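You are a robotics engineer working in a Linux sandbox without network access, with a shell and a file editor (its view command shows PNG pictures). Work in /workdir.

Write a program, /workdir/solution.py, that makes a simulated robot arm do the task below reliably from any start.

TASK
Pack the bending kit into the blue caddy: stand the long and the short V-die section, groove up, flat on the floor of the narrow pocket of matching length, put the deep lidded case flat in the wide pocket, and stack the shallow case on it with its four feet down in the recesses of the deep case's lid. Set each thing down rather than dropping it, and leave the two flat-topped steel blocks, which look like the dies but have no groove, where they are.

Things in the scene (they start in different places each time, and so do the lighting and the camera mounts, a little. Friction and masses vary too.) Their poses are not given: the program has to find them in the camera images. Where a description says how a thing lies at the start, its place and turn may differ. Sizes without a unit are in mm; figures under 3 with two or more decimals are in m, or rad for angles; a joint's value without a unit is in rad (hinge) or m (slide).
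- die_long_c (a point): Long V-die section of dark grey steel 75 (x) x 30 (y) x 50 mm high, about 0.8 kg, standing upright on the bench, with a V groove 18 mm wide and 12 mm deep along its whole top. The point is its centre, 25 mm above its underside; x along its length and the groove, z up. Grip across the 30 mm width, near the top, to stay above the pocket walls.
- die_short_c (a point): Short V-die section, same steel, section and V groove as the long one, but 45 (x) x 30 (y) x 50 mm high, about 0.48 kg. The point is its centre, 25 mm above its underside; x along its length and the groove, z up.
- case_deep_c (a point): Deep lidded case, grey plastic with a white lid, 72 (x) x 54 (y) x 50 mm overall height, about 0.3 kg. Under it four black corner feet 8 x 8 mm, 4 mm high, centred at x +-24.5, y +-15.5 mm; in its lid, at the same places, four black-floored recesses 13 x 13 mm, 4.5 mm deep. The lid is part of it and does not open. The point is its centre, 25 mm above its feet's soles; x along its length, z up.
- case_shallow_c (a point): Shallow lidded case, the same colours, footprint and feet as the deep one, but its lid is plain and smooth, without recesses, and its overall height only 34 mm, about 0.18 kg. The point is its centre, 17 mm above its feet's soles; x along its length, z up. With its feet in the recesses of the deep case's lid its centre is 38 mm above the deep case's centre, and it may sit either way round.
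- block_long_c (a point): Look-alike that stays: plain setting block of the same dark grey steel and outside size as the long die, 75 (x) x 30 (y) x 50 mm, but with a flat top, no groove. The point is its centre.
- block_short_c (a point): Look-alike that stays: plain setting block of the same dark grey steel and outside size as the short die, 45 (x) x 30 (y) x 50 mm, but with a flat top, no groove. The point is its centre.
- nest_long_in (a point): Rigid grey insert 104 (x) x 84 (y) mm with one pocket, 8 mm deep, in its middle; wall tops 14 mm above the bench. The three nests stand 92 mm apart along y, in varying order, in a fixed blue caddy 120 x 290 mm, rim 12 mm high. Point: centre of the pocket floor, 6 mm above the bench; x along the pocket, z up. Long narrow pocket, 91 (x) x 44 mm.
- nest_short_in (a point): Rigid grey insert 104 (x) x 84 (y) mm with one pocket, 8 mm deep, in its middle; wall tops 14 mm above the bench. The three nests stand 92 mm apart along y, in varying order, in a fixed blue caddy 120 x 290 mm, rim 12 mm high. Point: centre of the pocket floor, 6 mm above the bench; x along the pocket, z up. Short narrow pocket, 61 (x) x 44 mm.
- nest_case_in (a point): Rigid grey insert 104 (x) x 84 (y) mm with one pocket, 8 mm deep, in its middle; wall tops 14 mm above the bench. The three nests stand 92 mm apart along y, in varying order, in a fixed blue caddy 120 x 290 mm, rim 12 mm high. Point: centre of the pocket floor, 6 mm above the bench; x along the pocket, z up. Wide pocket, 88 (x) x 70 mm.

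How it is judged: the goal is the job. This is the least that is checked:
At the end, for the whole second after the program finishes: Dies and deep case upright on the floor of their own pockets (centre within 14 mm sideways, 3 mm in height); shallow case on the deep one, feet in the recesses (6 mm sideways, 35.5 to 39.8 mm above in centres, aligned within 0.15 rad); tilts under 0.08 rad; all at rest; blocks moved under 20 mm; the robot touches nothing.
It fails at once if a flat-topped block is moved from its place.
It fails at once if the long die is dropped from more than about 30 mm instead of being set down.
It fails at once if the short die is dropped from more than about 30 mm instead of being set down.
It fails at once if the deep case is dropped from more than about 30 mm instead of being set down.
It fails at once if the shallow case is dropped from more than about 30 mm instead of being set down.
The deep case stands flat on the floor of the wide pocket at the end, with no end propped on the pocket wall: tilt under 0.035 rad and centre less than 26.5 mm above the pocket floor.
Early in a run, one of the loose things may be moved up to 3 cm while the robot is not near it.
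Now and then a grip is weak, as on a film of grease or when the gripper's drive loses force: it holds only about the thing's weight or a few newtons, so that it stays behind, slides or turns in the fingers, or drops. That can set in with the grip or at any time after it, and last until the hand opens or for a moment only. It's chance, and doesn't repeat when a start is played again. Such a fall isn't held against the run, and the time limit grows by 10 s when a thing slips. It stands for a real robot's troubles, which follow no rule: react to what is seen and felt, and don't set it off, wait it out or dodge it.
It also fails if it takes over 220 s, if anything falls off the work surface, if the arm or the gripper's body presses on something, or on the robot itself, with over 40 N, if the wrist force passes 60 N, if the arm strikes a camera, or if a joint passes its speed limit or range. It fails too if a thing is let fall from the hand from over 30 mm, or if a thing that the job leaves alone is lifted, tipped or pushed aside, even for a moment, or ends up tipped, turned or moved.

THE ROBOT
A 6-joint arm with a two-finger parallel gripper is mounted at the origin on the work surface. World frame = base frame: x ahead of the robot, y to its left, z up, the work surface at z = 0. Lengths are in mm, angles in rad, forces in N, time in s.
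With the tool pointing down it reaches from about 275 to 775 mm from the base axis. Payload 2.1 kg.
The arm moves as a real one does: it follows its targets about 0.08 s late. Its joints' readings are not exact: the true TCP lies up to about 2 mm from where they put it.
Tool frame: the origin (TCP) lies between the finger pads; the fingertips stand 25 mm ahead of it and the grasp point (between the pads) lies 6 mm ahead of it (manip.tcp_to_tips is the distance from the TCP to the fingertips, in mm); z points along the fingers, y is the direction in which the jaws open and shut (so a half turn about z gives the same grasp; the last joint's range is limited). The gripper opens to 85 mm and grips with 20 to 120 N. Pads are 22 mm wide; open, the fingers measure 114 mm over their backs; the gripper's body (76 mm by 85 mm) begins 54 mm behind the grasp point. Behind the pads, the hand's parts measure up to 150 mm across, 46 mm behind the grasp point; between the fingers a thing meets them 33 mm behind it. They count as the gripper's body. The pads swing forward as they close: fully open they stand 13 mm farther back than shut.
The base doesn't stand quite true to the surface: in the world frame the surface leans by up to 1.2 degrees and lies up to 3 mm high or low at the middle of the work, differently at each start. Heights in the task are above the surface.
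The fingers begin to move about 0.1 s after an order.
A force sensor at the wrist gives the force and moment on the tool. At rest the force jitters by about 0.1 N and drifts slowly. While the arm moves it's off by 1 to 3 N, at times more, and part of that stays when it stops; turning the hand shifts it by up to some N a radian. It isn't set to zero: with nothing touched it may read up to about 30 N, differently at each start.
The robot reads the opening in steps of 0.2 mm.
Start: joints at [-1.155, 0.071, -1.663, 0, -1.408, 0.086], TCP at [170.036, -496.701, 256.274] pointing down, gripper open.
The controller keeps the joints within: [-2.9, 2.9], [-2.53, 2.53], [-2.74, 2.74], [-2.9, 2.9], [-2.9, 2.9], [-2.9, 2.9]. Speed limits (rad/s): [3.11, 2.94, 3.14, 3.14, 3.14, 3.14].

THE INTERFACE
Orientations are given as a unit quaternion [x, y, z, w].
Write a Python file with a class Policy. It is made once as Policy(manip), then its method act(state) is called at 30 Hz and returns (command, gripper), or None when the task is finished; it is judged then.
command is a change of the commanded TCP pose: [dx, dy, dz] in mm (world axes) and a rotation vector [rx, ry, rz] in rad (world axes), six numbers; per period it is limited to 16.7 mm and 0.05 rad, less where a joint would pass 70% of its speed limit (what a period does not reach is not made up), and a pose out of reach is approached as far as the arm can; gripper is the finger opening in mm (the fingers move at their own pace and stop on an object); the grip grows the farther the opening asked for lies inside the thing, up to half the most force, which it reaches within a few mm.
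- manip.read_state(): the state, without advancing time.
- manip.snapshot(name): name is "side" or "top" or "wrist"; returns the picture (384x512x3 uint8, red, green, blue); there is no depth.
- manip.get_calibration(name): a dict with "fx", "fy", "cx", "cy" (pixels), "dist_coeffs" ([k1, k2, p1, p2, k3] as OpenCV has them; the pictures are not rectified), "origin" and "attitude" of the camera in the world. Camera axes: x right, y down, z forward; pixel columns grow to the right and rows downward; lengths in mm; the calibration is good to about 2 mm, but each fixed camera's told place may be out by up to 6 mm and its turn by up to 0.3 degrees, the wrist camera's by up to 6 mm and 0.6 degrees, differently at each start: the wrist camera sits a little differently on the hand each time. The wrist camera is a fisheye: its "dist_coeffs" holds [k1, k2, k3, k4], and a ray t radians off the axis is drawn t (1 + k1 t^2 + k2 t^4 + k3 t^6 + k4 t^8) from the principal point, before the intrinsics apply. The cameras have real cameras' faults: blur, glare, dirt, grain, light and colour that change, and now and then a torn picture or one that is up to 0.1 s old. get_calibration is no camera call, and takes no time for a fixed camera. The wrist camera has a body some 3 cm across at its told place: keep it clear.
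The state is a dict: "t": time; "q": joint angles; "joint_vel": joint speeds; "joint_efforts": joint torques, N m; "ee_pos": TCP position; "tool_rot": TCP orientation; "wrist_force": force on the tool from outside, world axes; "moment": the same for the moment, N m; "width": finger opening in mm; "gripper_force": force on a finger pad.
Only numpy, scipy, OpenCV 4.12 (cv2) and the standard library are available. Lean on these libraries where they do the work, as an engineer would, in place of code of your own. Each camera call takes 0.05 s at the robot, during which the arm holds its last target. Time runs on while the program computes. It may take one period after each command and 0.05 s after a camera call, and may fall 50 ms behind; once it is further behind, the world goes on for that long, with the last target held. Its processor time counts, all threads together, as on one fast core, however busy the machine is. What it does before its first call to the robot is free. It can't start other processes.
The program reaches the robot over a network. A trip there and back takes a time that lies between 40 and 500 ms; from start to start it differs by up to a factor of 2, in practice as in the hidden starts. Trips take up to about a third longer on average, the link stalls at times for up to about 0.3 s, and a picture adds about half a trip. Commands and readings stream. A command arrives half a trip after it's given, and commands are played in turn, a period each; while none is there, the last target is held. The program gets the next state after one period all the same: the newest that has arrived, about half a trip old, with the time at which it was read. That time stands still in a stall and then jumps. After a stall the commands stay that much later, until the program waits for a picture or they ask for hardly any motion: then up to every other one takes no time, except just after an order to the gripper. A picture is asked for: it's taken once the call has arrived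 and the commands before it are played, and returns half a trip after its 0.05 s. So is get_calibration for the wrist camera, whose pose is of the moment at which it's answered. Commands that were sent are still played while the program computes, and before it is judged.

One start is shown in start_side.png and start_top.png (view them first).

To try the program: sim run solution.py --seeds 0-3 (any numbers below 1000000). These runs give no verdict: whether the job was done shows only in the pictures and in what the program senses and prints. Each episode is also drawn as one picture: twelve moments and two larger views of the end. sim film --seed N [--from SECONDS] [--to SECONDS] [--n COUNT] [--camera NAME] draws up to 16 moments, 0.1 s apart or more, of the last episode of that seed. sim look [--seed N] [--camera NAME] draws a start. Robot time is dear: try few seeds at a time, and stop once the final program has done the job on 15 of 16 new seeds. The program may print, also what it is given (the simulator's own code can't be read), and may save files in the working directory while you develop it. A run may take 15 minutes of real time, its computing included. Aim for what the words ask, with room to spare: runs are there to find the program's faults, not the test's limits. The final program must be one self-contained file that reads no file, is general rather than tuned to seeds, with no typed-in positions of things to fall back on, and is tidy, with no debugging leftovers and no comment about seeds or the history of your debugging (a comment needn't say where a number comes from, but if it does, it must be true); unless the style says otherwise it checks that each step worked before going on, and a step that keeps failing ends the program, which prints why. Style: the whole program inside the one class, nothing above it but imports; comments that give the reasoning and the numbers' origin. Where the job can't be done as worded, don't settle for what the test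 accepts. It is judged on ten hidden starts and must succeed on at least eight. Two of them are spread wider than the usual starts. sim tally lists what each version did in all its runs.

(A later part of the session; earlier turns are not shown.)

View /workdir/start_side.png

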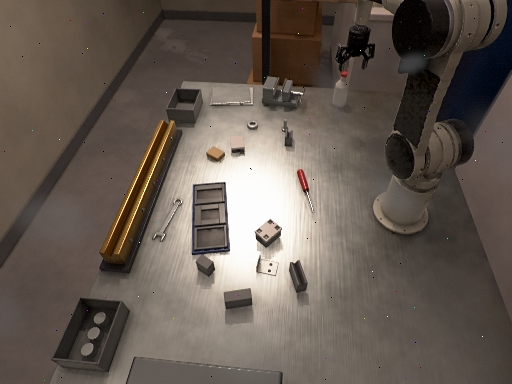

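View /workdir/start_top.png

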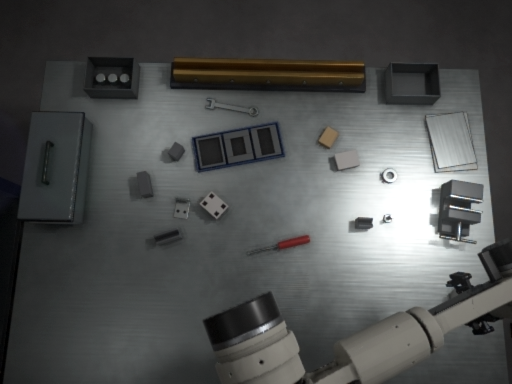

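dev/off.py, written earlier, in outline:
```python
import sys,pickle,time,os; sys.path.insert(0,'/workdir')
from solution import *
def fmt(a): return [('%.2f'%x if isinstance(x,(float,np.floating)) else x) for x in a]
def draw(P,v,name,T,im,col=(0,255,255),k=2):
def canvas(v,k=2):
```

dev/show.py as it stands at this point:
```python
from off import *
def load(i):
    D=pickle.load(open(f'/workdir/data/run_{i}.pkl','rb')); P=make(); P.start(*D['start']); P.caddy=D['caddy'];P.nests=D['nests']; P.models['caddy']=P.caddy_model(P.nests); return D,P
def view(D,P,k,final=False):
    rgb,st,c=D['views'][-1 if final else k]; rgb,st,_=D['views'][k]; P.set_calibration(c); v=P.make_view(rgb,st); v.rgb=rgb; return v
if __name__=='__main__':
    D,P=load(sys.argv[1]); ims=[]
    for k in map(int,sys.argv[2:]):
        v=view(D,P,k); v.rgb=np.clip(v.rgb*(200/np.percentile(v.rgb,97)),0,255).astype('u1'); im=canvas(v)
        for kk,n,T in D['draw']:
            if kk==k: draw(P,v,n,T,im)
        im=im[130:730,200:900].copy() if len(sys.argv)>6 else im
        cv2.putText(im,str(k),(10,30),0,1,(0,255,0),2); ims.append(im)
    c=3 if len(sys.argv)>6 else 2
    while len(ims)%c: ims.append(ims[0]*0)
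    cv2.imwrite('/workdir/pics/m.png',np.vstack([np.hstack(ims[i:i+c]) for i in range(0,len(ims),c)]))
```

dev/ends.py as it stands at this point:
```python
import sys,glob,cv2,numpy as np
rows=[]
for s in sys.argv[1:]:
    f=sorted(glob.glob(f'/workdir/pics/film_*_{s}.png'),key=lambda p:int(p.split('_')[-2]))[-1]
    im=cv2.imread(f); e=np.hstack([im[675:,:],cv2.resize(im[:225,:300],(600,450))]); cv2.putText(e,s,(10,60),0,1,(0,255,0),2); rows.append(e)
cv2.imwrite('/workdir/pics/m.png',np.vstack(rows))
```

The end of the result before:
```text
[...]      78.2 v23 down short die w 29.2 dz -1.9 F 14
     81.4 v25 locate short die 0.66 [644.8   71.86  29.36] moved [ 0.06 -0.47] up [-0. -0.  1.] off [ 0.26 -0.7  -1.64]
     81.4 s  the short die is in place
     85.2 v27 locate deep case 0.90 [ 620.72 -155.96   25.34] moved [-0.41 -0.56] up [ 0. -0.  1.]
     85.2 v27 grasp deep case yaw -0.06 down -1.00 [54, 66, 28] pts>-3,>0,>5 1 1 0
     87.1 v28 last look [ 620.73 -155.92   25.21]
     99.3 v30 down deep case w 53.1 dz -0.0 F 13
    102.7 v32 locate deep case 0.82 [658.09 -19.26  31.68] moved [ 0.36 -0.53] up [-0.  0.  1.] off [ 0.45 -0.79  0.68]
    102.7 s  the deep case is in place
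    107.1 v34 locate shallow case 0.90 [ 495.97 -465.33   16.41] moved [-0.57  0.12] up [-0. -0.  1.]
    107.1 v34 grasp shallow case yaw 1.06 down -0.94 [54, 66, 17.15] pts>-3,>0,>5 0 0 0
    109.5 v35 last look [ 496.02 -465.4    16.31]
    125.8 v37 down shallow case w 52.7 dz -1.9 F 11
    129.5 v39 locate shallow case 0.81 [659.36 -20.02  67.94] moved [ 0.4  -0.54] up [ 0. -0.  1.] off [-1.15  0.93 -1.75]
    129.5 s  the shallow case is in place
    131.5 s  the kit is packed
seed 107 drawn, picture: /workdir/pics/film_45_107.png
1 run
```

```bash
cd /workdir/dev && cat > t16.py <<'E'
from off import *
import re
vel=[];offs=[];ups=[]
for r in range(1,31):
    try: D=pickle.load(open(f'/workdir/data/run_{r}.pkl','rb'))
    except: continue
    ts=np.array([l[0]['t'] for l in D['log']])
    for k,(rgb,st,c) in enumerate(D['views']):
        i=np.searchsorted(ts,st['t']+0.1); nxt=[l[0] for l in D['log'][i:i+3]]
        if nxt: vel.append((np.abs(st['joint_vel']).max(),np.linalg.norm(np.subtract(nxt[0]['ee_pos'],st['ee_pos'])),r,k))
    for a in D['notes']:
        m=re.search(r'locate (\w+ \w+) (\S+).*up \[(.*?)\] off \[(.*?)\]',a)
        if m:
            u=np.array(m[3].split(),float);o=np.array(m[4].split(),float)
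            if u[2]>.9 and np.abs(o[:2]).max()<5: offs.append((o[2],np.hypot(*u[:2]),m[1],r,float(m[2])))
v=np.array(vel); print(len(v),np.percentile(v[:,0],[50,90,99,100]),np.percentile(v[:,1],[50,90,99,100])); print(v[np.argsort(-v[:,1])[:12]])
for n in Policy.ORDER:
    o=np.array([x[:2]+x[4:] for x in offs if x[2]==n]); print(n,len(o),np.sort(o[:,0]).round(1),'tilt',np.sort(o[:,1])[-3:],'score',np.sort(o[:,2])[:3])
E
python3 t16.py
```

View /workdir/pics/film_43_107.png

```text
1173 [0.   0.   0.01 0.01] [0.06 0.26 0.69 0.92]
[[ 0.    0.92 27.   32.  ]
 [ 0.    0.88 17.   23.  ]
 [ 0.    0.86 11.   35.  ]
 [ 0.    0.83 12.   17.  ]
 [ 0.    0.81 16.   32.  ]
 [ 0.    0.74 14.   41.  ]
 [ 0.    0.73 18.   34.  ]
 [ 0.    0.73 30.   38.  ]
 [ 0.    0.73  9.   27.  ]
 [ 0.01  0.71 14.   31.  ]
 [ 0.01  0.69 27.   40.  ]
 [ 0.01  0.69 26.   37.  ]]
long die 16 [-1.1 -0.8 -0.7 -0.6 -0.4 -0.4 -0.3 -0.1 -0.1  0.   0.   0.1  0.1  0.2  0.2  1. ] tilt [0. 0. 0.] score [0.46 0.67 0.67]
short die 16 [-1.6 -1.6 -1.4 -1.2 -1.  -1.  -1.  -0.8 -0.7 -0.6 -0.6 -0.5 -0.4 -0.2  0.   0.2] tilt [0. 0. 0.] score [0.66 0.68 0.71]
deep case 13 [0.3 0.4 0.6 0.6 0.6 0.6 0.7 0.7 0.7 0.8 0.9 1.  1. ] tilt [0. 0. 0.] score [0.81 0.82 0.84]
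shallow case 12 [-29.7  -1.8  -1.4  -1.2  -1.1  -1.1  -1.1  -0.8  -0.8  -0.7  -0.7  -0.7] tilt [0. 0. 0.] score [0.77 0.8  0.81]
```

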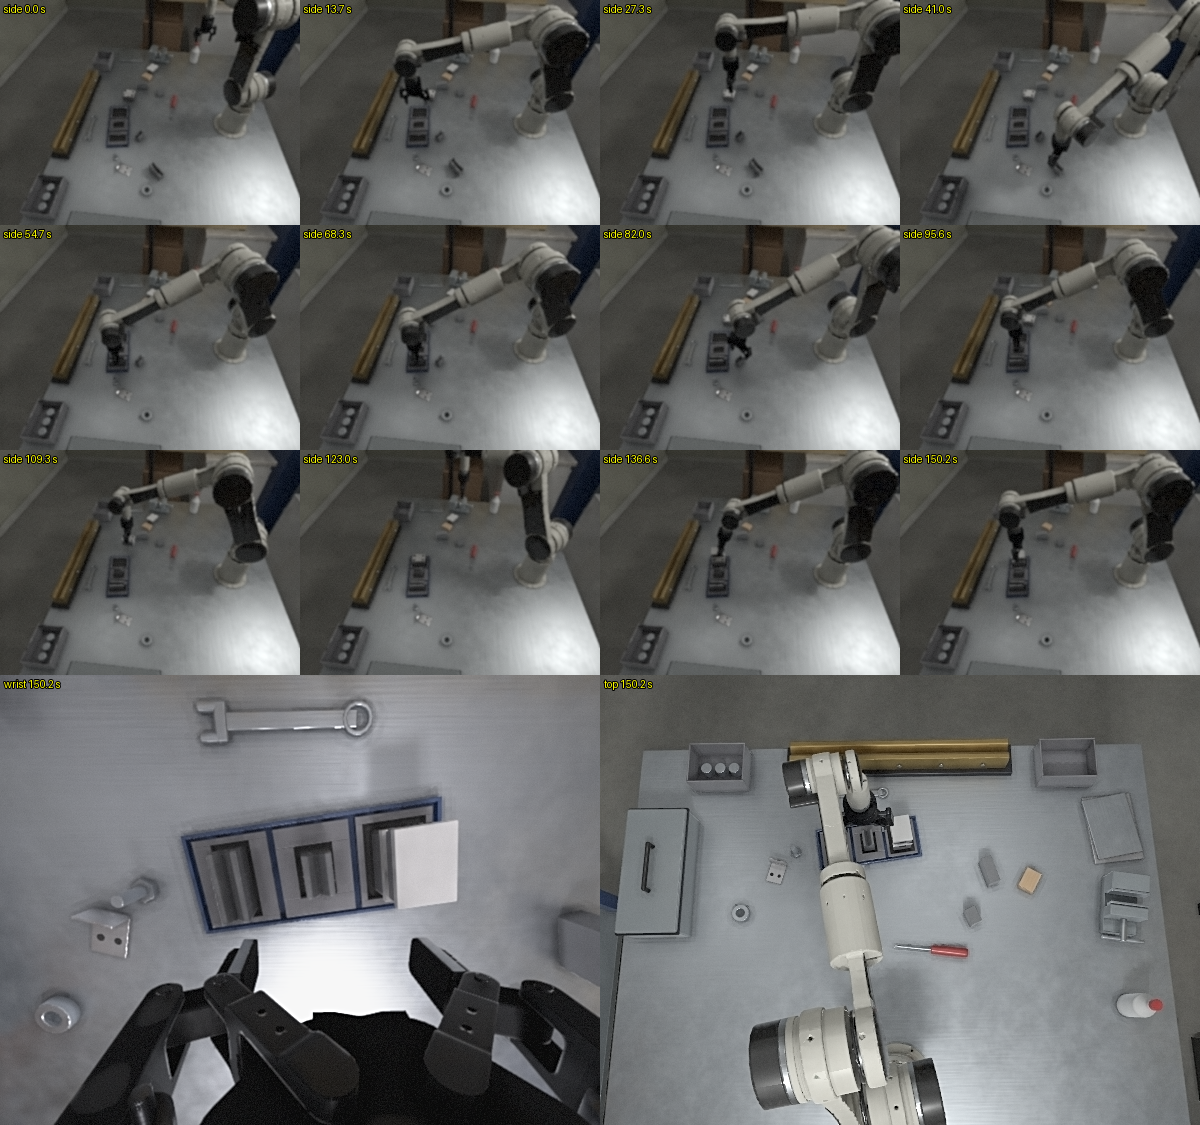

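```bash
cd /workdir/dev && cat > t17.py <<'E'
from show import *
import re,multiprocessing as mp
J=[]
for r in range(1,31):
    try: D=pickle.load(open(f'/workdir/data/run_{r}.pkl','rb'))
    except: continue
    for a in D['notes']:
        m=re.search(r'v(\d+) locate (\w+ \w+) (\S+).*up \[(.*?)\] off \[(.*?)\]',a)
        if m and float(m[4].split()[2])>.9 and np.abs(np.array(m[5].split(),float)).max()<5: J.append((r,m[2],int(m[1]),float(m[3])))
def job(a):
    r,n,k,s0=a; D,P=load(r); P.where=dict(D['where']); P.where['caddy']=D['caddy']
    for kk,nn,T in D['draw'][::-1]:
        if kk>k: P.where[nn]=T
    for kk,nn,T in D['draw']:
        if kk<=k: P.where[nn]=T
    V=[view(D,P,k-1),view(D,P,k)]; T0=P.where[n]; rng=np.random.default_rng(r); out=[]
    for dz in (-6,-3,-1.5,0,1.5,3):
        T=P.nudge(T0,np.r_[rng.normal(0,.7,2),dz,rng.normal(0,.005,3)]); rest=T.copy(); rest[:2,3]=0
        s,F=P.identify(V,n,T[:2,3],50,[rest],[T]); P.where[n]=F
        out.append('%.2f/%+.1f%s'%(s,(np.linalg.inv(P.goal(n))@F)[2,3],' ' if P.in_place(n) else '!'))
    return '%2d %-12s %.2f  %s'%(r,n,s0,'  '.join(out))
with mp.Pool(4) as p: print('\n'.join(sorted(p.map(job,J),key=lambda s:s[3:15])))
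E
python3 t17.py
```

```text
11 deep case    0.85  0.86/+0.5   0.86/+0.5   0.86/+0.5   0.86/+0.5   0.86/+0.5   0.86/+0.6 
12 deep case    0.84  0.85/+0.8   0.85/+0.8   0.85/+0.8   0.85/+0.8   0.85/+0.9   0.85/+0.8 
13 deep case    0.84  0.84/+0.9   0.84/+1.0   0.84/+1.0   0.85/+1.1   0.84/+1.1   0.84/+1.1 
17 deep case    0.85  0.85/+0.7   0.85/+0.7   0.85/+0.7   0.85/+0.7   0.85/+0.7   0.85/+0.7 
18 deep case    0.88  0.88/+0.7   0.88/+0.7   0.88/+0.7   0.88/+0.7   0.88/+0.7   0.88/+0.7 
22 deep case    0.84  0.84/+0.3   0.84/+0.3   0.84/+0.4   0.84/+0.3   0.84/+0.4   0.84/+0.4 
23 deep case    0.87  0.87/+0.7   0.87/+0.7   0.87/+0.7   0.87/+0.8   0.87/+0.8   0.87/+0.8 
24 deep case    0.85  0.86/+0.4   0.86/+0.4   0.86/+0.4   0.86/+0.4   0.86/+0.4   0.86/+0.4 
24 deep case    0.90  0.90/+0.5   0.90/+0.5   0.90/+0.5   0.90/+0.6   0.90/+0.6   0.90/+0.6 
27 deep case    0.85  0.85/+0.6   0.85/+0.6   0.85/+0.6   0.85/+0.6   0.85/+0.6   0.85/+0.6 
28 deep case    0.87  0.87/+0.8   0.87/+0.8   0.87/+0.8   0.87/+0.8   0.87/+0.8   0.87/+0.8 
29 deep case    0.81  0.81/+0.9   0.81/+0.9   0.81/+0.9   0.81/+0.9   0.81/+1.0   0.81/+1.0 
30 deep case    0.82  0.82/+0.7   0.82/+0.7   0.82/+0.7   0.82/+0.7   0.82/+0.7   0.82/+0.7 
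11 long die     0.74  0.74/-0.3   0.74/-0.1   0.74/-0.1   0.74/-0.1   0.74/+0.1   0.74/+0.1 
12 long die     0.73  0.67/-0.1   0.67/-0.0   0.67/+0.0   0.67/+0.1   0.67/+0.1   0.67/+0.1 
13 long die     0.75  0.75/-0.1   0.75/+0.1   0.75/+0.2   0.75/+0.3   0.75/+0.3   0.76/+0.4 
14 long die     0.78  0.77/-0.9   0.78/-0.7   0.78/-0.7   0.78/-0.6   0.71/-0.7   0.71/-0.7 
16 long die     0.46  0.46/+1.0   0.46/+0.8   0.46/+1.0   0.46/+1.5   0.45/+1.8   0.45/+1.6 
17 long die     0.72  0.72/-0.4   0.72/-0.1   0.72/+0.1   0.72/+0.1   0.72/+0.1   0.72/+0.2 
18 long die     0.67  0.67/-0.3   0.67/-0.2   0.67/-0.0   0.67/+0.0   0.67/+0.1   0.67/+0.2 
22 long die     0.79  0.79/-0.5   0.79/-0.3   0.79/-0.3   0.79/-0.2   0.79/-0.2   0.79/-0.1 
23 long die     0.70  0.69/-0.2   0.70/-0.1   0.69/-0.2   0.70/-0.1   0.70/-0.1   0.69/-0.0 
24 long die     0.76  0.75/-0.2   0.76/+0.0   0.76/+0.1   0.76/+0.2   0.76/+0.3   0.76/+0.3 
25 long die     0.78  0.78/-1.0   0.79/-0.8   0.79/-0.8   0.79/-0.7   0.79/-0.7   0.79/-0.7 
26 long die     0.71  0.71/-0.9   0.71/-0.8   0.71/-0.7   0.71/-0.7   0.71/-0.7   0.71/-0.7 
27 long die     0.73  0.73/-1.3   0.73/-1.1   0.73/-1.1   0.73/-1.0   0.73/-1.0   0.73/-1.0 
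28 long die     0.80  0.80/-0.1   0.80/-0.0   0.79/+0.1   0.79/+0.1   0.80/+0.2   0.80/+0.3 
29 long die     0.72  0.72/-0.8   0.72/-0.6   0.72/-0.6   0.72/-0.5   0.72/-0.4   0.72/-0.3 
30 long die     0.67  0.61/-0.6   0.58/+1.6   0.60/-0.5   0.67/-0.2   0.61/-0.4   0.61/+0.2 
12 shallow case 0.85  0.85/-1.2   0.85/-1.1   0.85/-1.1   0.85/-1.1   0.85/-1.1   0.85/-1.1 
13 shallow case 0.86  0.87/-0.8   0.86/-0.8   0.87/-0.8   0.87/-0.8   0.87/-0.7   0.87/-0.7 
17 shallow case 0.80  0.80/-0.9   0.80/-0.9   0.80/-0.9   0.80/-0.8   0.80/-0.8   0.80/-0.8 
18 shallow case 0.89  0.89/-0.7   0.89/-0.7   0.89/-0.7   0.89/-0.7   0.89/-0.7   0.89/-0.7 
22 shallow case 0.88  0.88/-0.7   0.88/-0.7   0.88/-0.7   0.88/-0.7   0.88/-0.7   0.88/-0.6 
23 shallow case 0.81  0.82/-1.2   0.81/-1.2   0.82/-1.2   0.82/-1.2   0.81/-1.2   0.81/-1.2 
24 shallow case 0.77  0.77/-1.1   0.77/-1.1   0.77/-1.1   0.77/-1.1   0.77/-1.1   0.77/-1.1 
27 shallow case 0.90  0.90/-0.7   0.90/-0.7   0.90/-0.7   0.90/-0.7   0.90/-0.7   0.90/-0.7 
28 shallow case 0.88  0.88/-1.2   0.88/-1.1   0.88/-1.1   0.88/-1.1   0.88/-1.1   0.88/-1.1 
29 shallow case 0.81  0.81/-1.4   0.81/-1.4   0.81/-1.3   0.81/-1.4   0.81/-1.3   0.81/-1.3 
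30 shallow case 0.81  0.81/-1.8   0.81/-1.8   0.81/-1.7   0.81/-1.7   0.81/-1.7   0.81/-1.7 
11 short die    0.78  0.76/-1.6   0.78/-1.1   0.77/-1.0   0.77/-1.0   0.77/-0.9   0.77/-0.8 
12 short die    0.76  0.74/-1.4   0.75/-0.2   0.75/-0.0   0.75/-0.2   0.75/+0.2   0.75/+0.3 
13 short die    0.79  0.78/-0.5   0.79/-0.0   0.79/+0.0   0.79/+0.2   0.79/+0.3   0.79/+0.3 
14 short die    0.71  0.70/-2.6   0.71/-2.0   0.71/-1.7   0.71/-1.5   0.71/-1.5   0.72/-1.4 
17 short die    0.76  0.76/-0.9   0.76/-0.6   0.76/-0.5   0.76/-0.5   0.76/-0.4   0.76/-0.3 
18 short die    0.75  0.75/-1.2   0.75/-0.9   0.75/-0.8   0.75/-0.7   0.76/-0.2   0.76/-0.1 
18 short die    0.72  0.72/-1.6   0.72/-1.4   0.72/-1.4   0.72/-1.2   0.71/-1.2   0.71/-1.1 
22 short die    0.82  0.82/-0.9   0.82/-0.7   0.82/-0.6   0.82/-0.6   0.82/-0.5   0.82/-0.4 
23 short die    0.68  0.67/-0.8   0.67/-0.4   0.68/+0.1   0.68/+0.3   0.68/+0.6   0.68/+0.6 
24 short die    0.77  0.76/-1.9   0.76/-1.7   0.77/-1.5   0.77/-1.4   0.77/-1.3   0.77/-1.3 
25 short die    0.71  0.70/-1.8   0.71/-1.2   0.71/-1.0   0.73/-0.8   0.73/-0.7   0.74/-0.1 
26 short die    0.73  0.71/-1.5   0.73/-1.2   0.73/-0.9   0.73/-0.9   0.74/-0.5   0.74/-0.3 
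27 short die    0.72  0.70/-1.7   0.72/-1.0   0.72/-0.9   0.73/-0.7   0.73/-0.5   0.73/-0.3 
28 short die    0.82  0.82/-0.9   0.82/-0.7   0.82/-0.6   0.82/-0.4   0.82/-0.3   0.82/-0.3 
29 short die    0.81  0.81/-1.0   0.81/-0.8   0.81/-0.7   0.81/-0.7   0.81/-0.6   0.81/-0.6 
30 short die    0.66  0.66/-2.5   0.66/-2.0   0.66/-1.8   0.66/-1.5   0.67/-1.4   0.66/-0.9
```

```bash
cd /workdir && md5sum solution.py; sim run solution.py --seeds 108-111; python3 dev/ends.py 108 109 110 111
```

View /workdir/pics/m.png

```text
990a7280ca99256003d17e9e549b379a  solution.py
seed 108: ran (123.22 s, 8.32 s of it while the program computed)
  peaks (forces smoothed over 0.04 s; joint_speed as a share of its limit): {'wrist_N': 17.28, 'joint_speed': 0.6}
  printed:
     54.7 s  the long die is in place
     75.4 s  the short die is in place
     97.6 s  the deep case is in place
    120.0 s  the shallow case is in place
    121.8 s  the kit is packed
seed 109: ran (141.51 s, 8.86 s of it while the program computed)
  peaks (forces smoothed over 0.04 s; joint_speed as a share of its limit): {'wrist_N': 11.81, 'joint_speed': 0.59}
  printed:
     53.8 s  the long die is in place
     69.4 s  the short die was not held firmly and was put back
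     94.1 s  the short die is in place
    114.6 s  the deep case is in place
    138.3 s  the shallow case is in place
    140.1 s  the kit is packed
seed 110: ran (148.52 s, 8.29 s of it while the program computed)
  peaks (forces smoothed over 0.04 s; joint_speed as a share of its limit): {'wrist_N': 14.68, 'joint_speed': 0.66}
  printed:
     62.9 s  the long die is in place
     88.9 s  the short die is in place
    116.9 s  the deep case is in place
    145.0 s  the shallow case is in place
    147.0 s  the kit is packed
seed 111: ran (181.95 s, 9.75 s of it while the program computed)
  peaks (forces smoothed over 0.04 s; joint_speed as a share of its limit): {'wrist_N': 17.94, 'joint_speed': 0.52}
  printed:
     64.5 s  the long die is in place
     89.5 s  the short die is in place
    106.8 s  the deep case was not held firmly and was put back
    119.0 s  the deep case fell from the fingers
    149.9 s  the deep case is in place
    178.5 s  the shallow case is in place
    180.3 s  the kit is packed
seed 108 drawn, picture: /workdir/pics/film_49_108.png
seed 109 drawn, picture: /workdir/pics/film_49_109.png
seed 110 drawn, picture: /workdir/pics/film_49_110.png
seed 111 drawn, picture: /workdir/pics/film_49_111.png
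4 run
```

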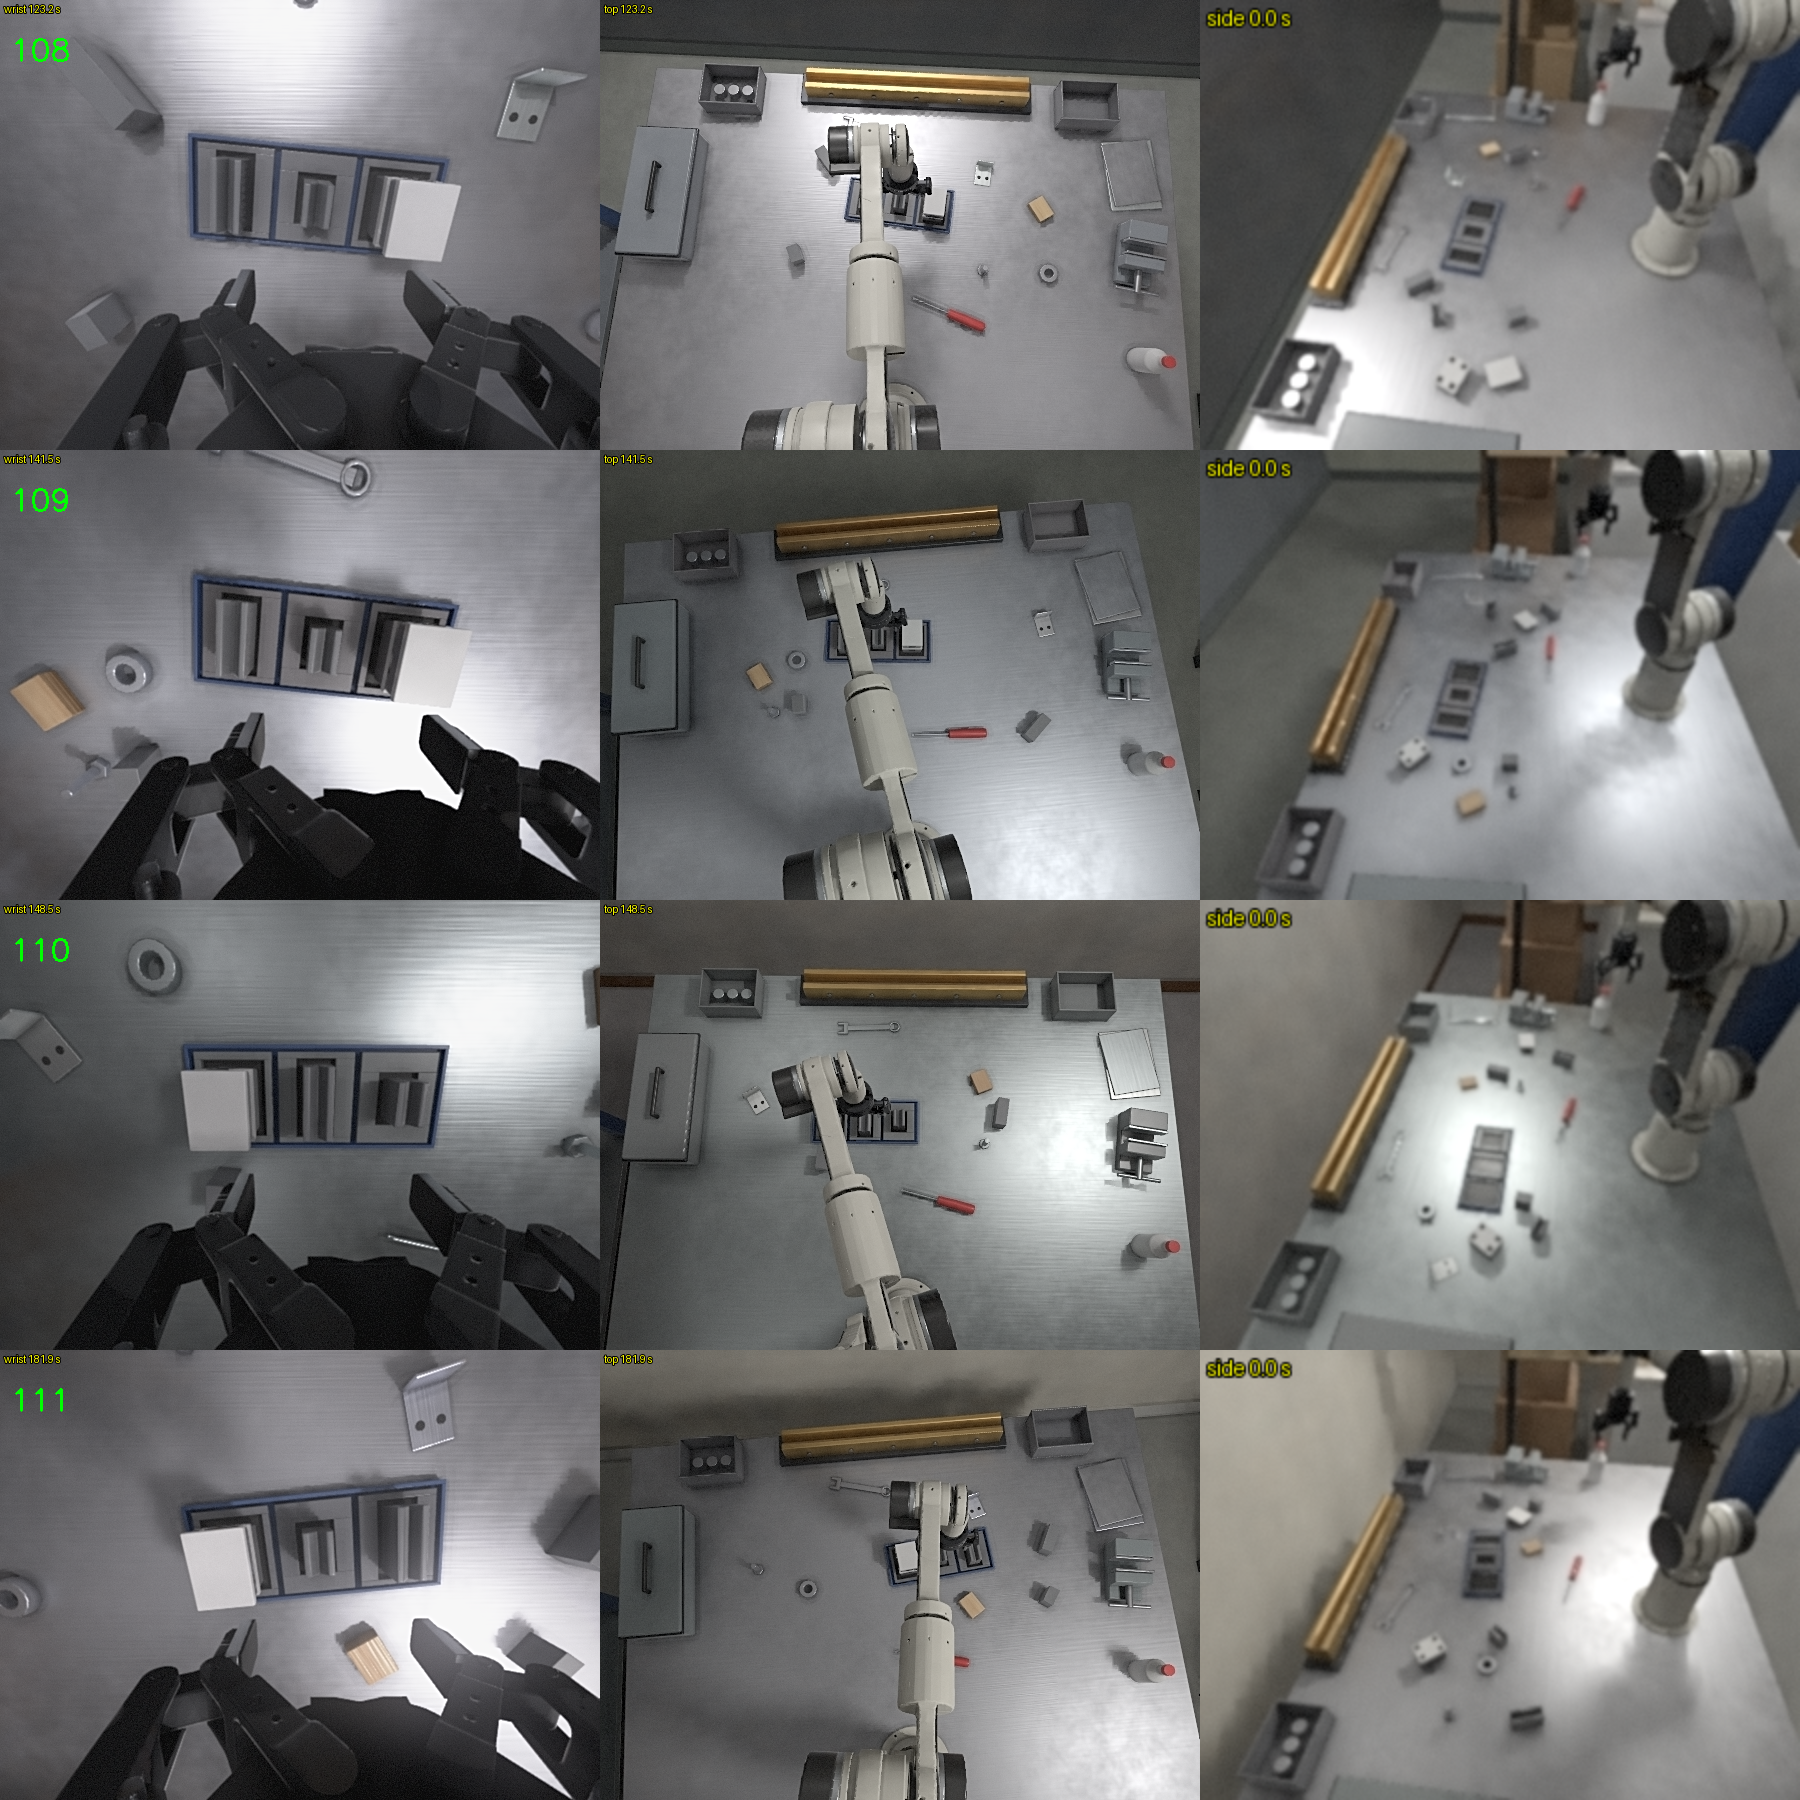

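```bash
cd /workdir && sim film --seed 111 --from 98 --to 120.5 --n 16 --camera wrist;  sim film --seed 111 --from 115 --to 120 --n 16 --camera wrist; sim tally | tail -4
```

```text
picture: /workdir/pics/part_4_111.png
picture: /workdir/pics/part_5_111.png
version 15, dev/inj_23.py: 1 runs, on seeds 23; peak wrist force 17 N, highest fall 39 mm, largest shift of a thing to be left alone 0 mm
version 16, dev/inj_28.py: 1 runs, on seeds 28; peak wrist force 19 N, highest fall 40 mm, largest shift of a thing to be left alone 0 mm
version 17, solution.py as it stands: 12 runs, on seeds 100-111; peak wrist force 18 N, highest fall 0 mm, largest shift of a thing to be left alone 0 mm
version 18, dev/dbg.py: 2 runs, on seeds 102,107; peak wrist force 13 N, highest fall 0 mm, largest shift of a thing to be left alone 0 mm
```

View /workdir/pics/part_4_111.png

View /workdir/pics/part_5_111.png

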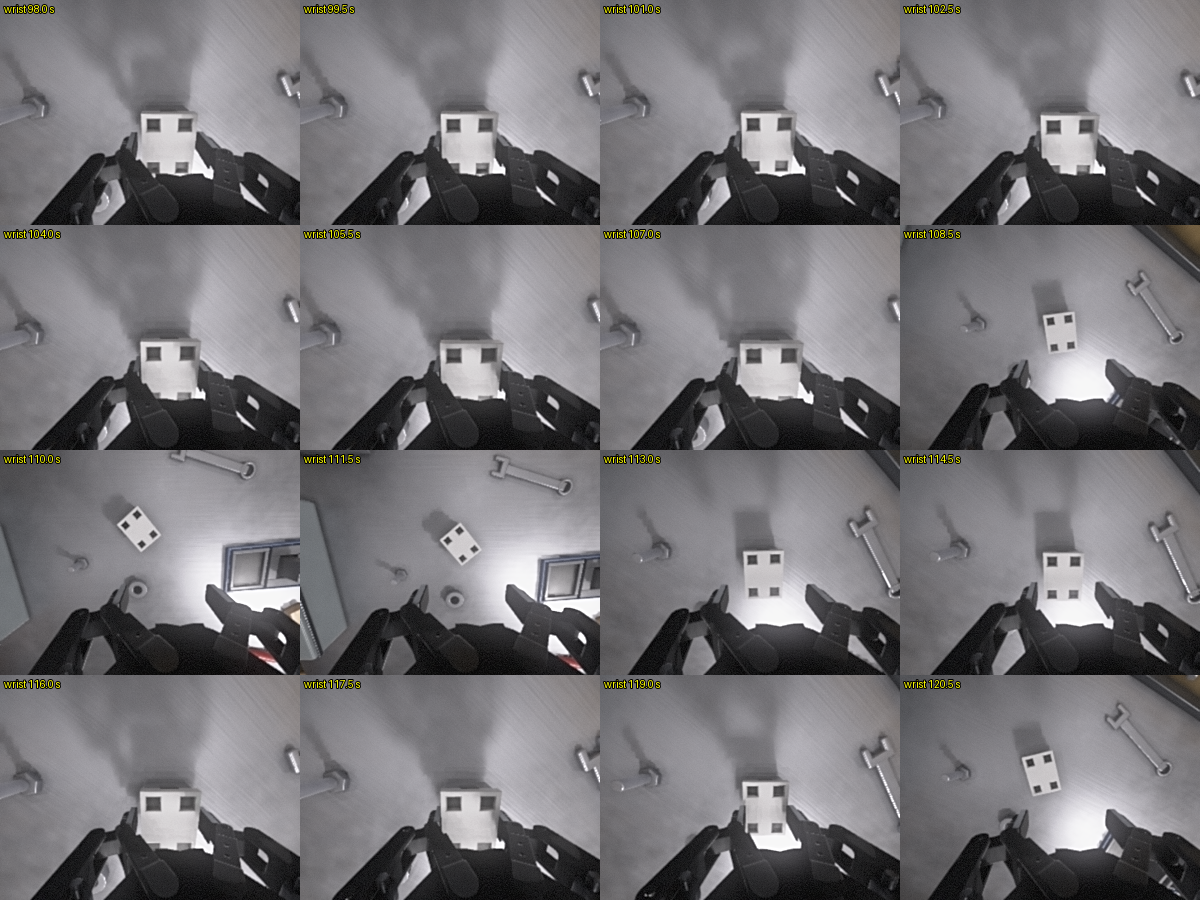

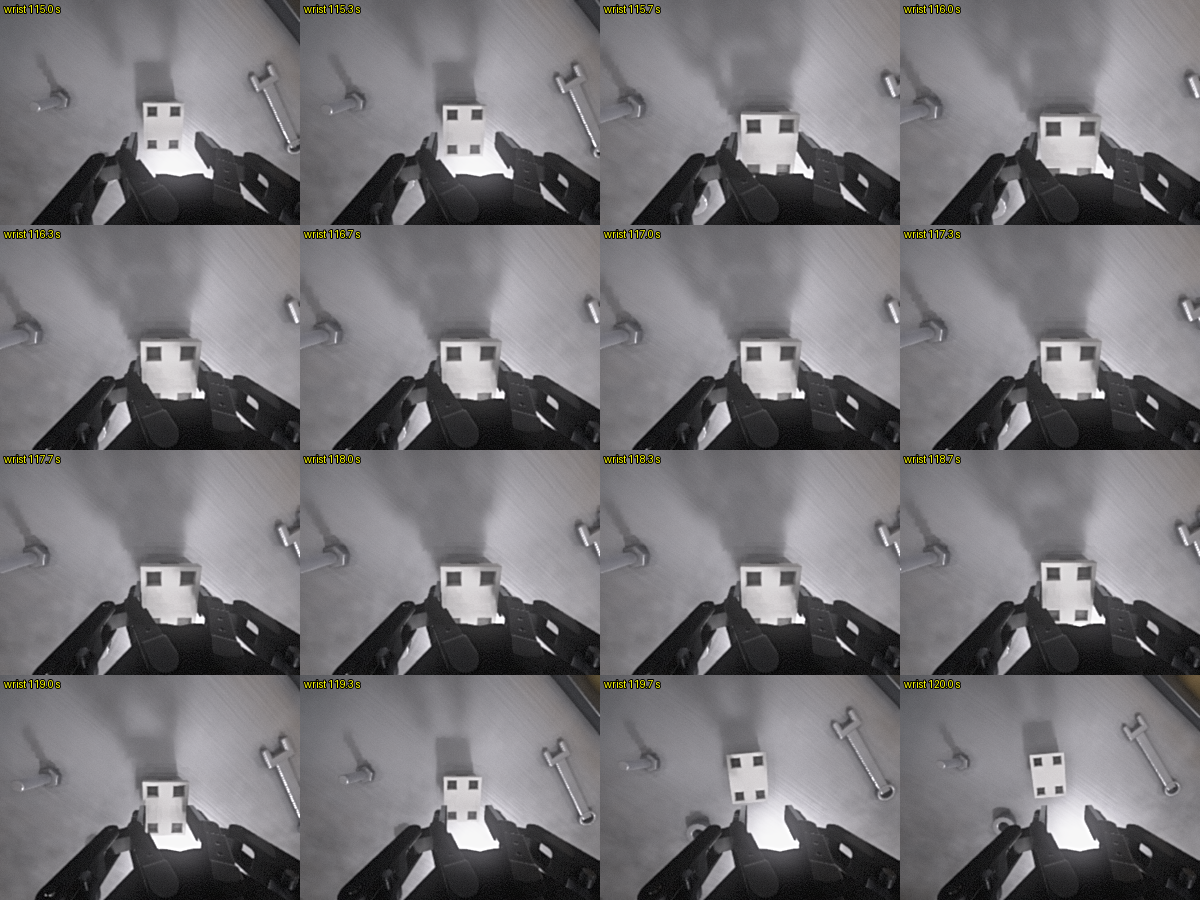

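```bash
cd /workdir && sim run solution.py --seeds 112-115; python3 dev/ends.py 112 113 114 115; md5sum solution.py; sim tally | tail -4
```

View /workdir/pics/m.png

```text
seed 112: ran (133.55 s, 7.97 s of it while the program computed)
  peaks (forces smoothed over 0.04 s; joint_speed as a share of its limit): {'wrist_N': 15.19, 'joint_speed': 0.56}
  printed:
     58.0 s  the long die is in place
     81.5 s  the short die is in place
    105.5 s  the deep case is in place
    130.2 s  the shallow case is in place
    132.0 s  the kit is packed
seed 113: ran (123.46 s, 8.07 s of it while the program computed)
  peaks (forces smoothed over 0.04 s; joint_speed as a share of its limit): {'wrist_N': 19.43, 'joint_speed': 0.57}
  printed:
     55.4 s  the long die is in place
     77.6 s  the short die is in place
     97.2 s  the deep case is in place
    120.5 s  the shallow case is in place
    122.0 s  the kit is packed
seed 114: ran (145.3 s, 8.1 s of it while the program computed)
  peaks (forces smoothed over 0.04 s; joint_speed as a share of its limit): {'wrist_N': 12.51, 'joint_speed': 0.55}
  printed:
     56.1 s  the long die is in place
     77.5 s  the short die is in place
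     93.1 s  the deep case was not held firmly and was put back
    117.2 s  the deep case is in place
    142.0 s  the shallow case is in place
    143.8 s  the kit is packed
seed 115: ran (120.89 s, 8.24 s of it while the program computed)
  peaks (forces smoothed over 0.04 s; joint_speed as a share of its limit): {'wrist_N': 21.45, 'joint_speed': 0.56}
  printed:
     54.6 s  the long die is in place
     76.1 s  the short die is in place
     96.5 s  the deep case is in place
    117.9 s  the shallow case is in place
    119.5 s  the kit is packed
seed 112 drawn, picture: /workdir/pics/film_53_112.png
seed 113 drawn, picture: /workdir/pics/film_53_113.png
seed 114 drawn, picture: /workdir/pics/film_53_114.png
seed 115 drawn, picture: /workdir/pics/film_53_115.png
4 run
990a7280ca99256003d17e9e549b379a  solution.py
version 15, dev/inj_23.py: 1 runs, on seeds 23; peak wrist force 17 N, highest fall 39 mm, largest shift of a thing to be left alone 0 mm
version 16, dev/inj_28.py: 1 runs, on seeds 28; peak wrist force 19 N, highest fall 40 mm, largest shift of a thing to be left alone 0 mm
version 17, solution.py as it stands: 16 runs, on seeds 100-115; peak wrist force 21 N, highest fall 0 mm, largest shift of a thing to be left alone 0 mm
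version 18, dev/dbg.py: 2 runs, on seeds 102,107; peak wrist force 13 N, highest fall 0 mm, largest shift of a thing to be left alone 0 mm
```

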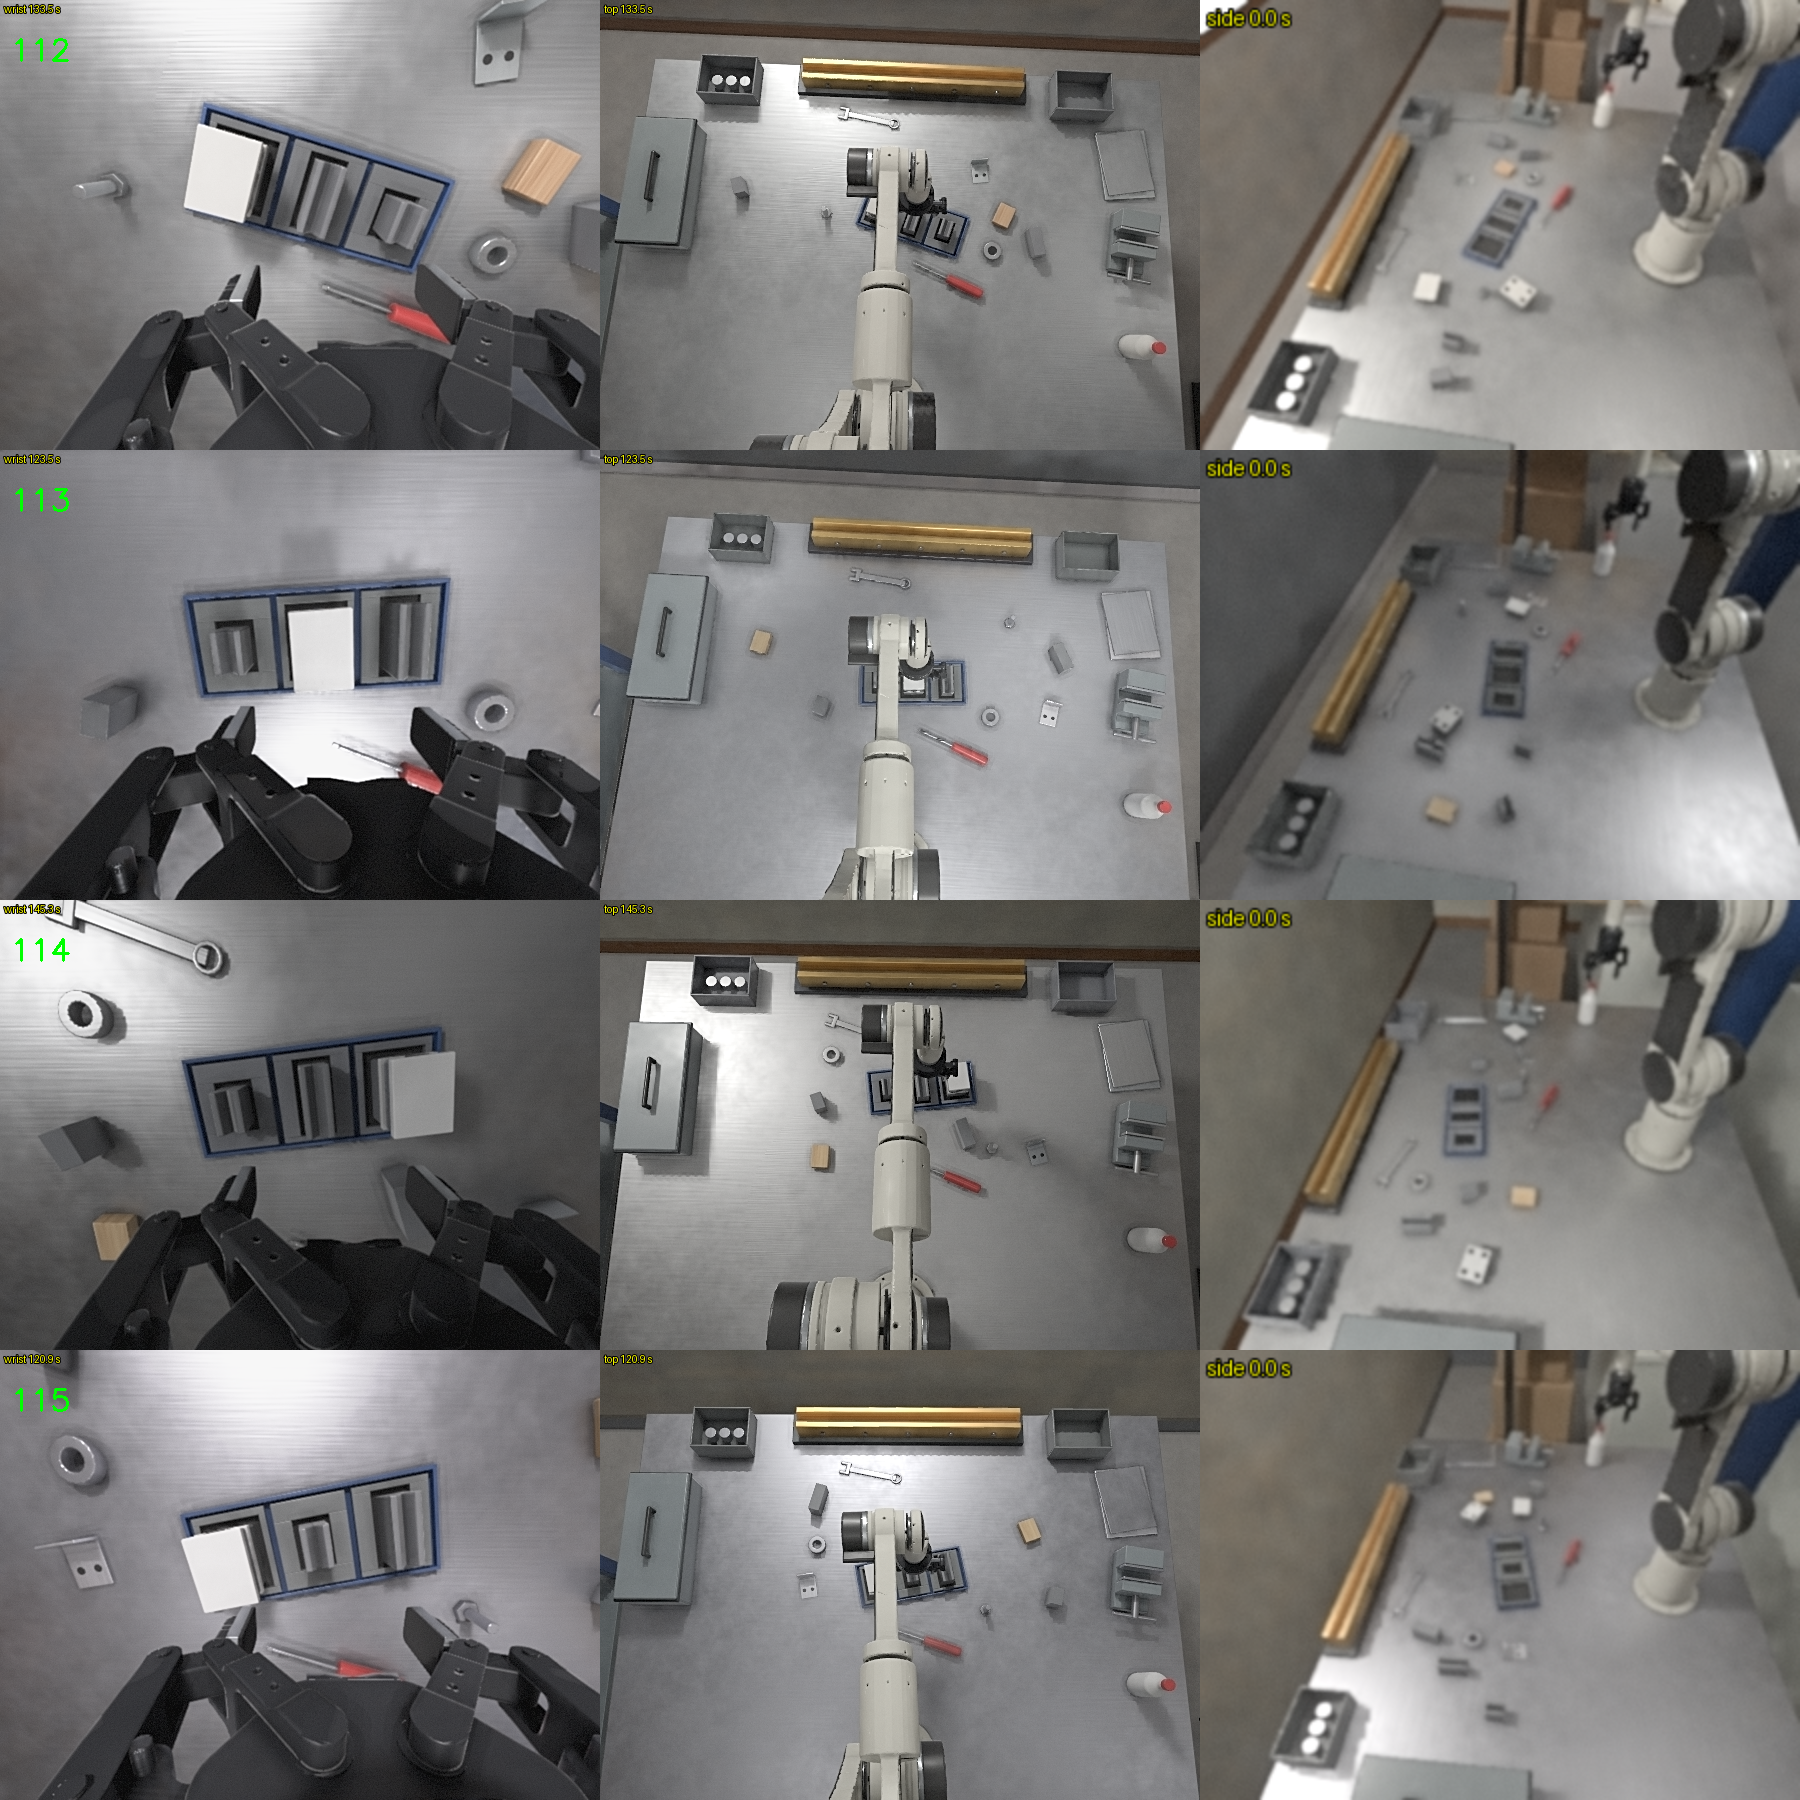

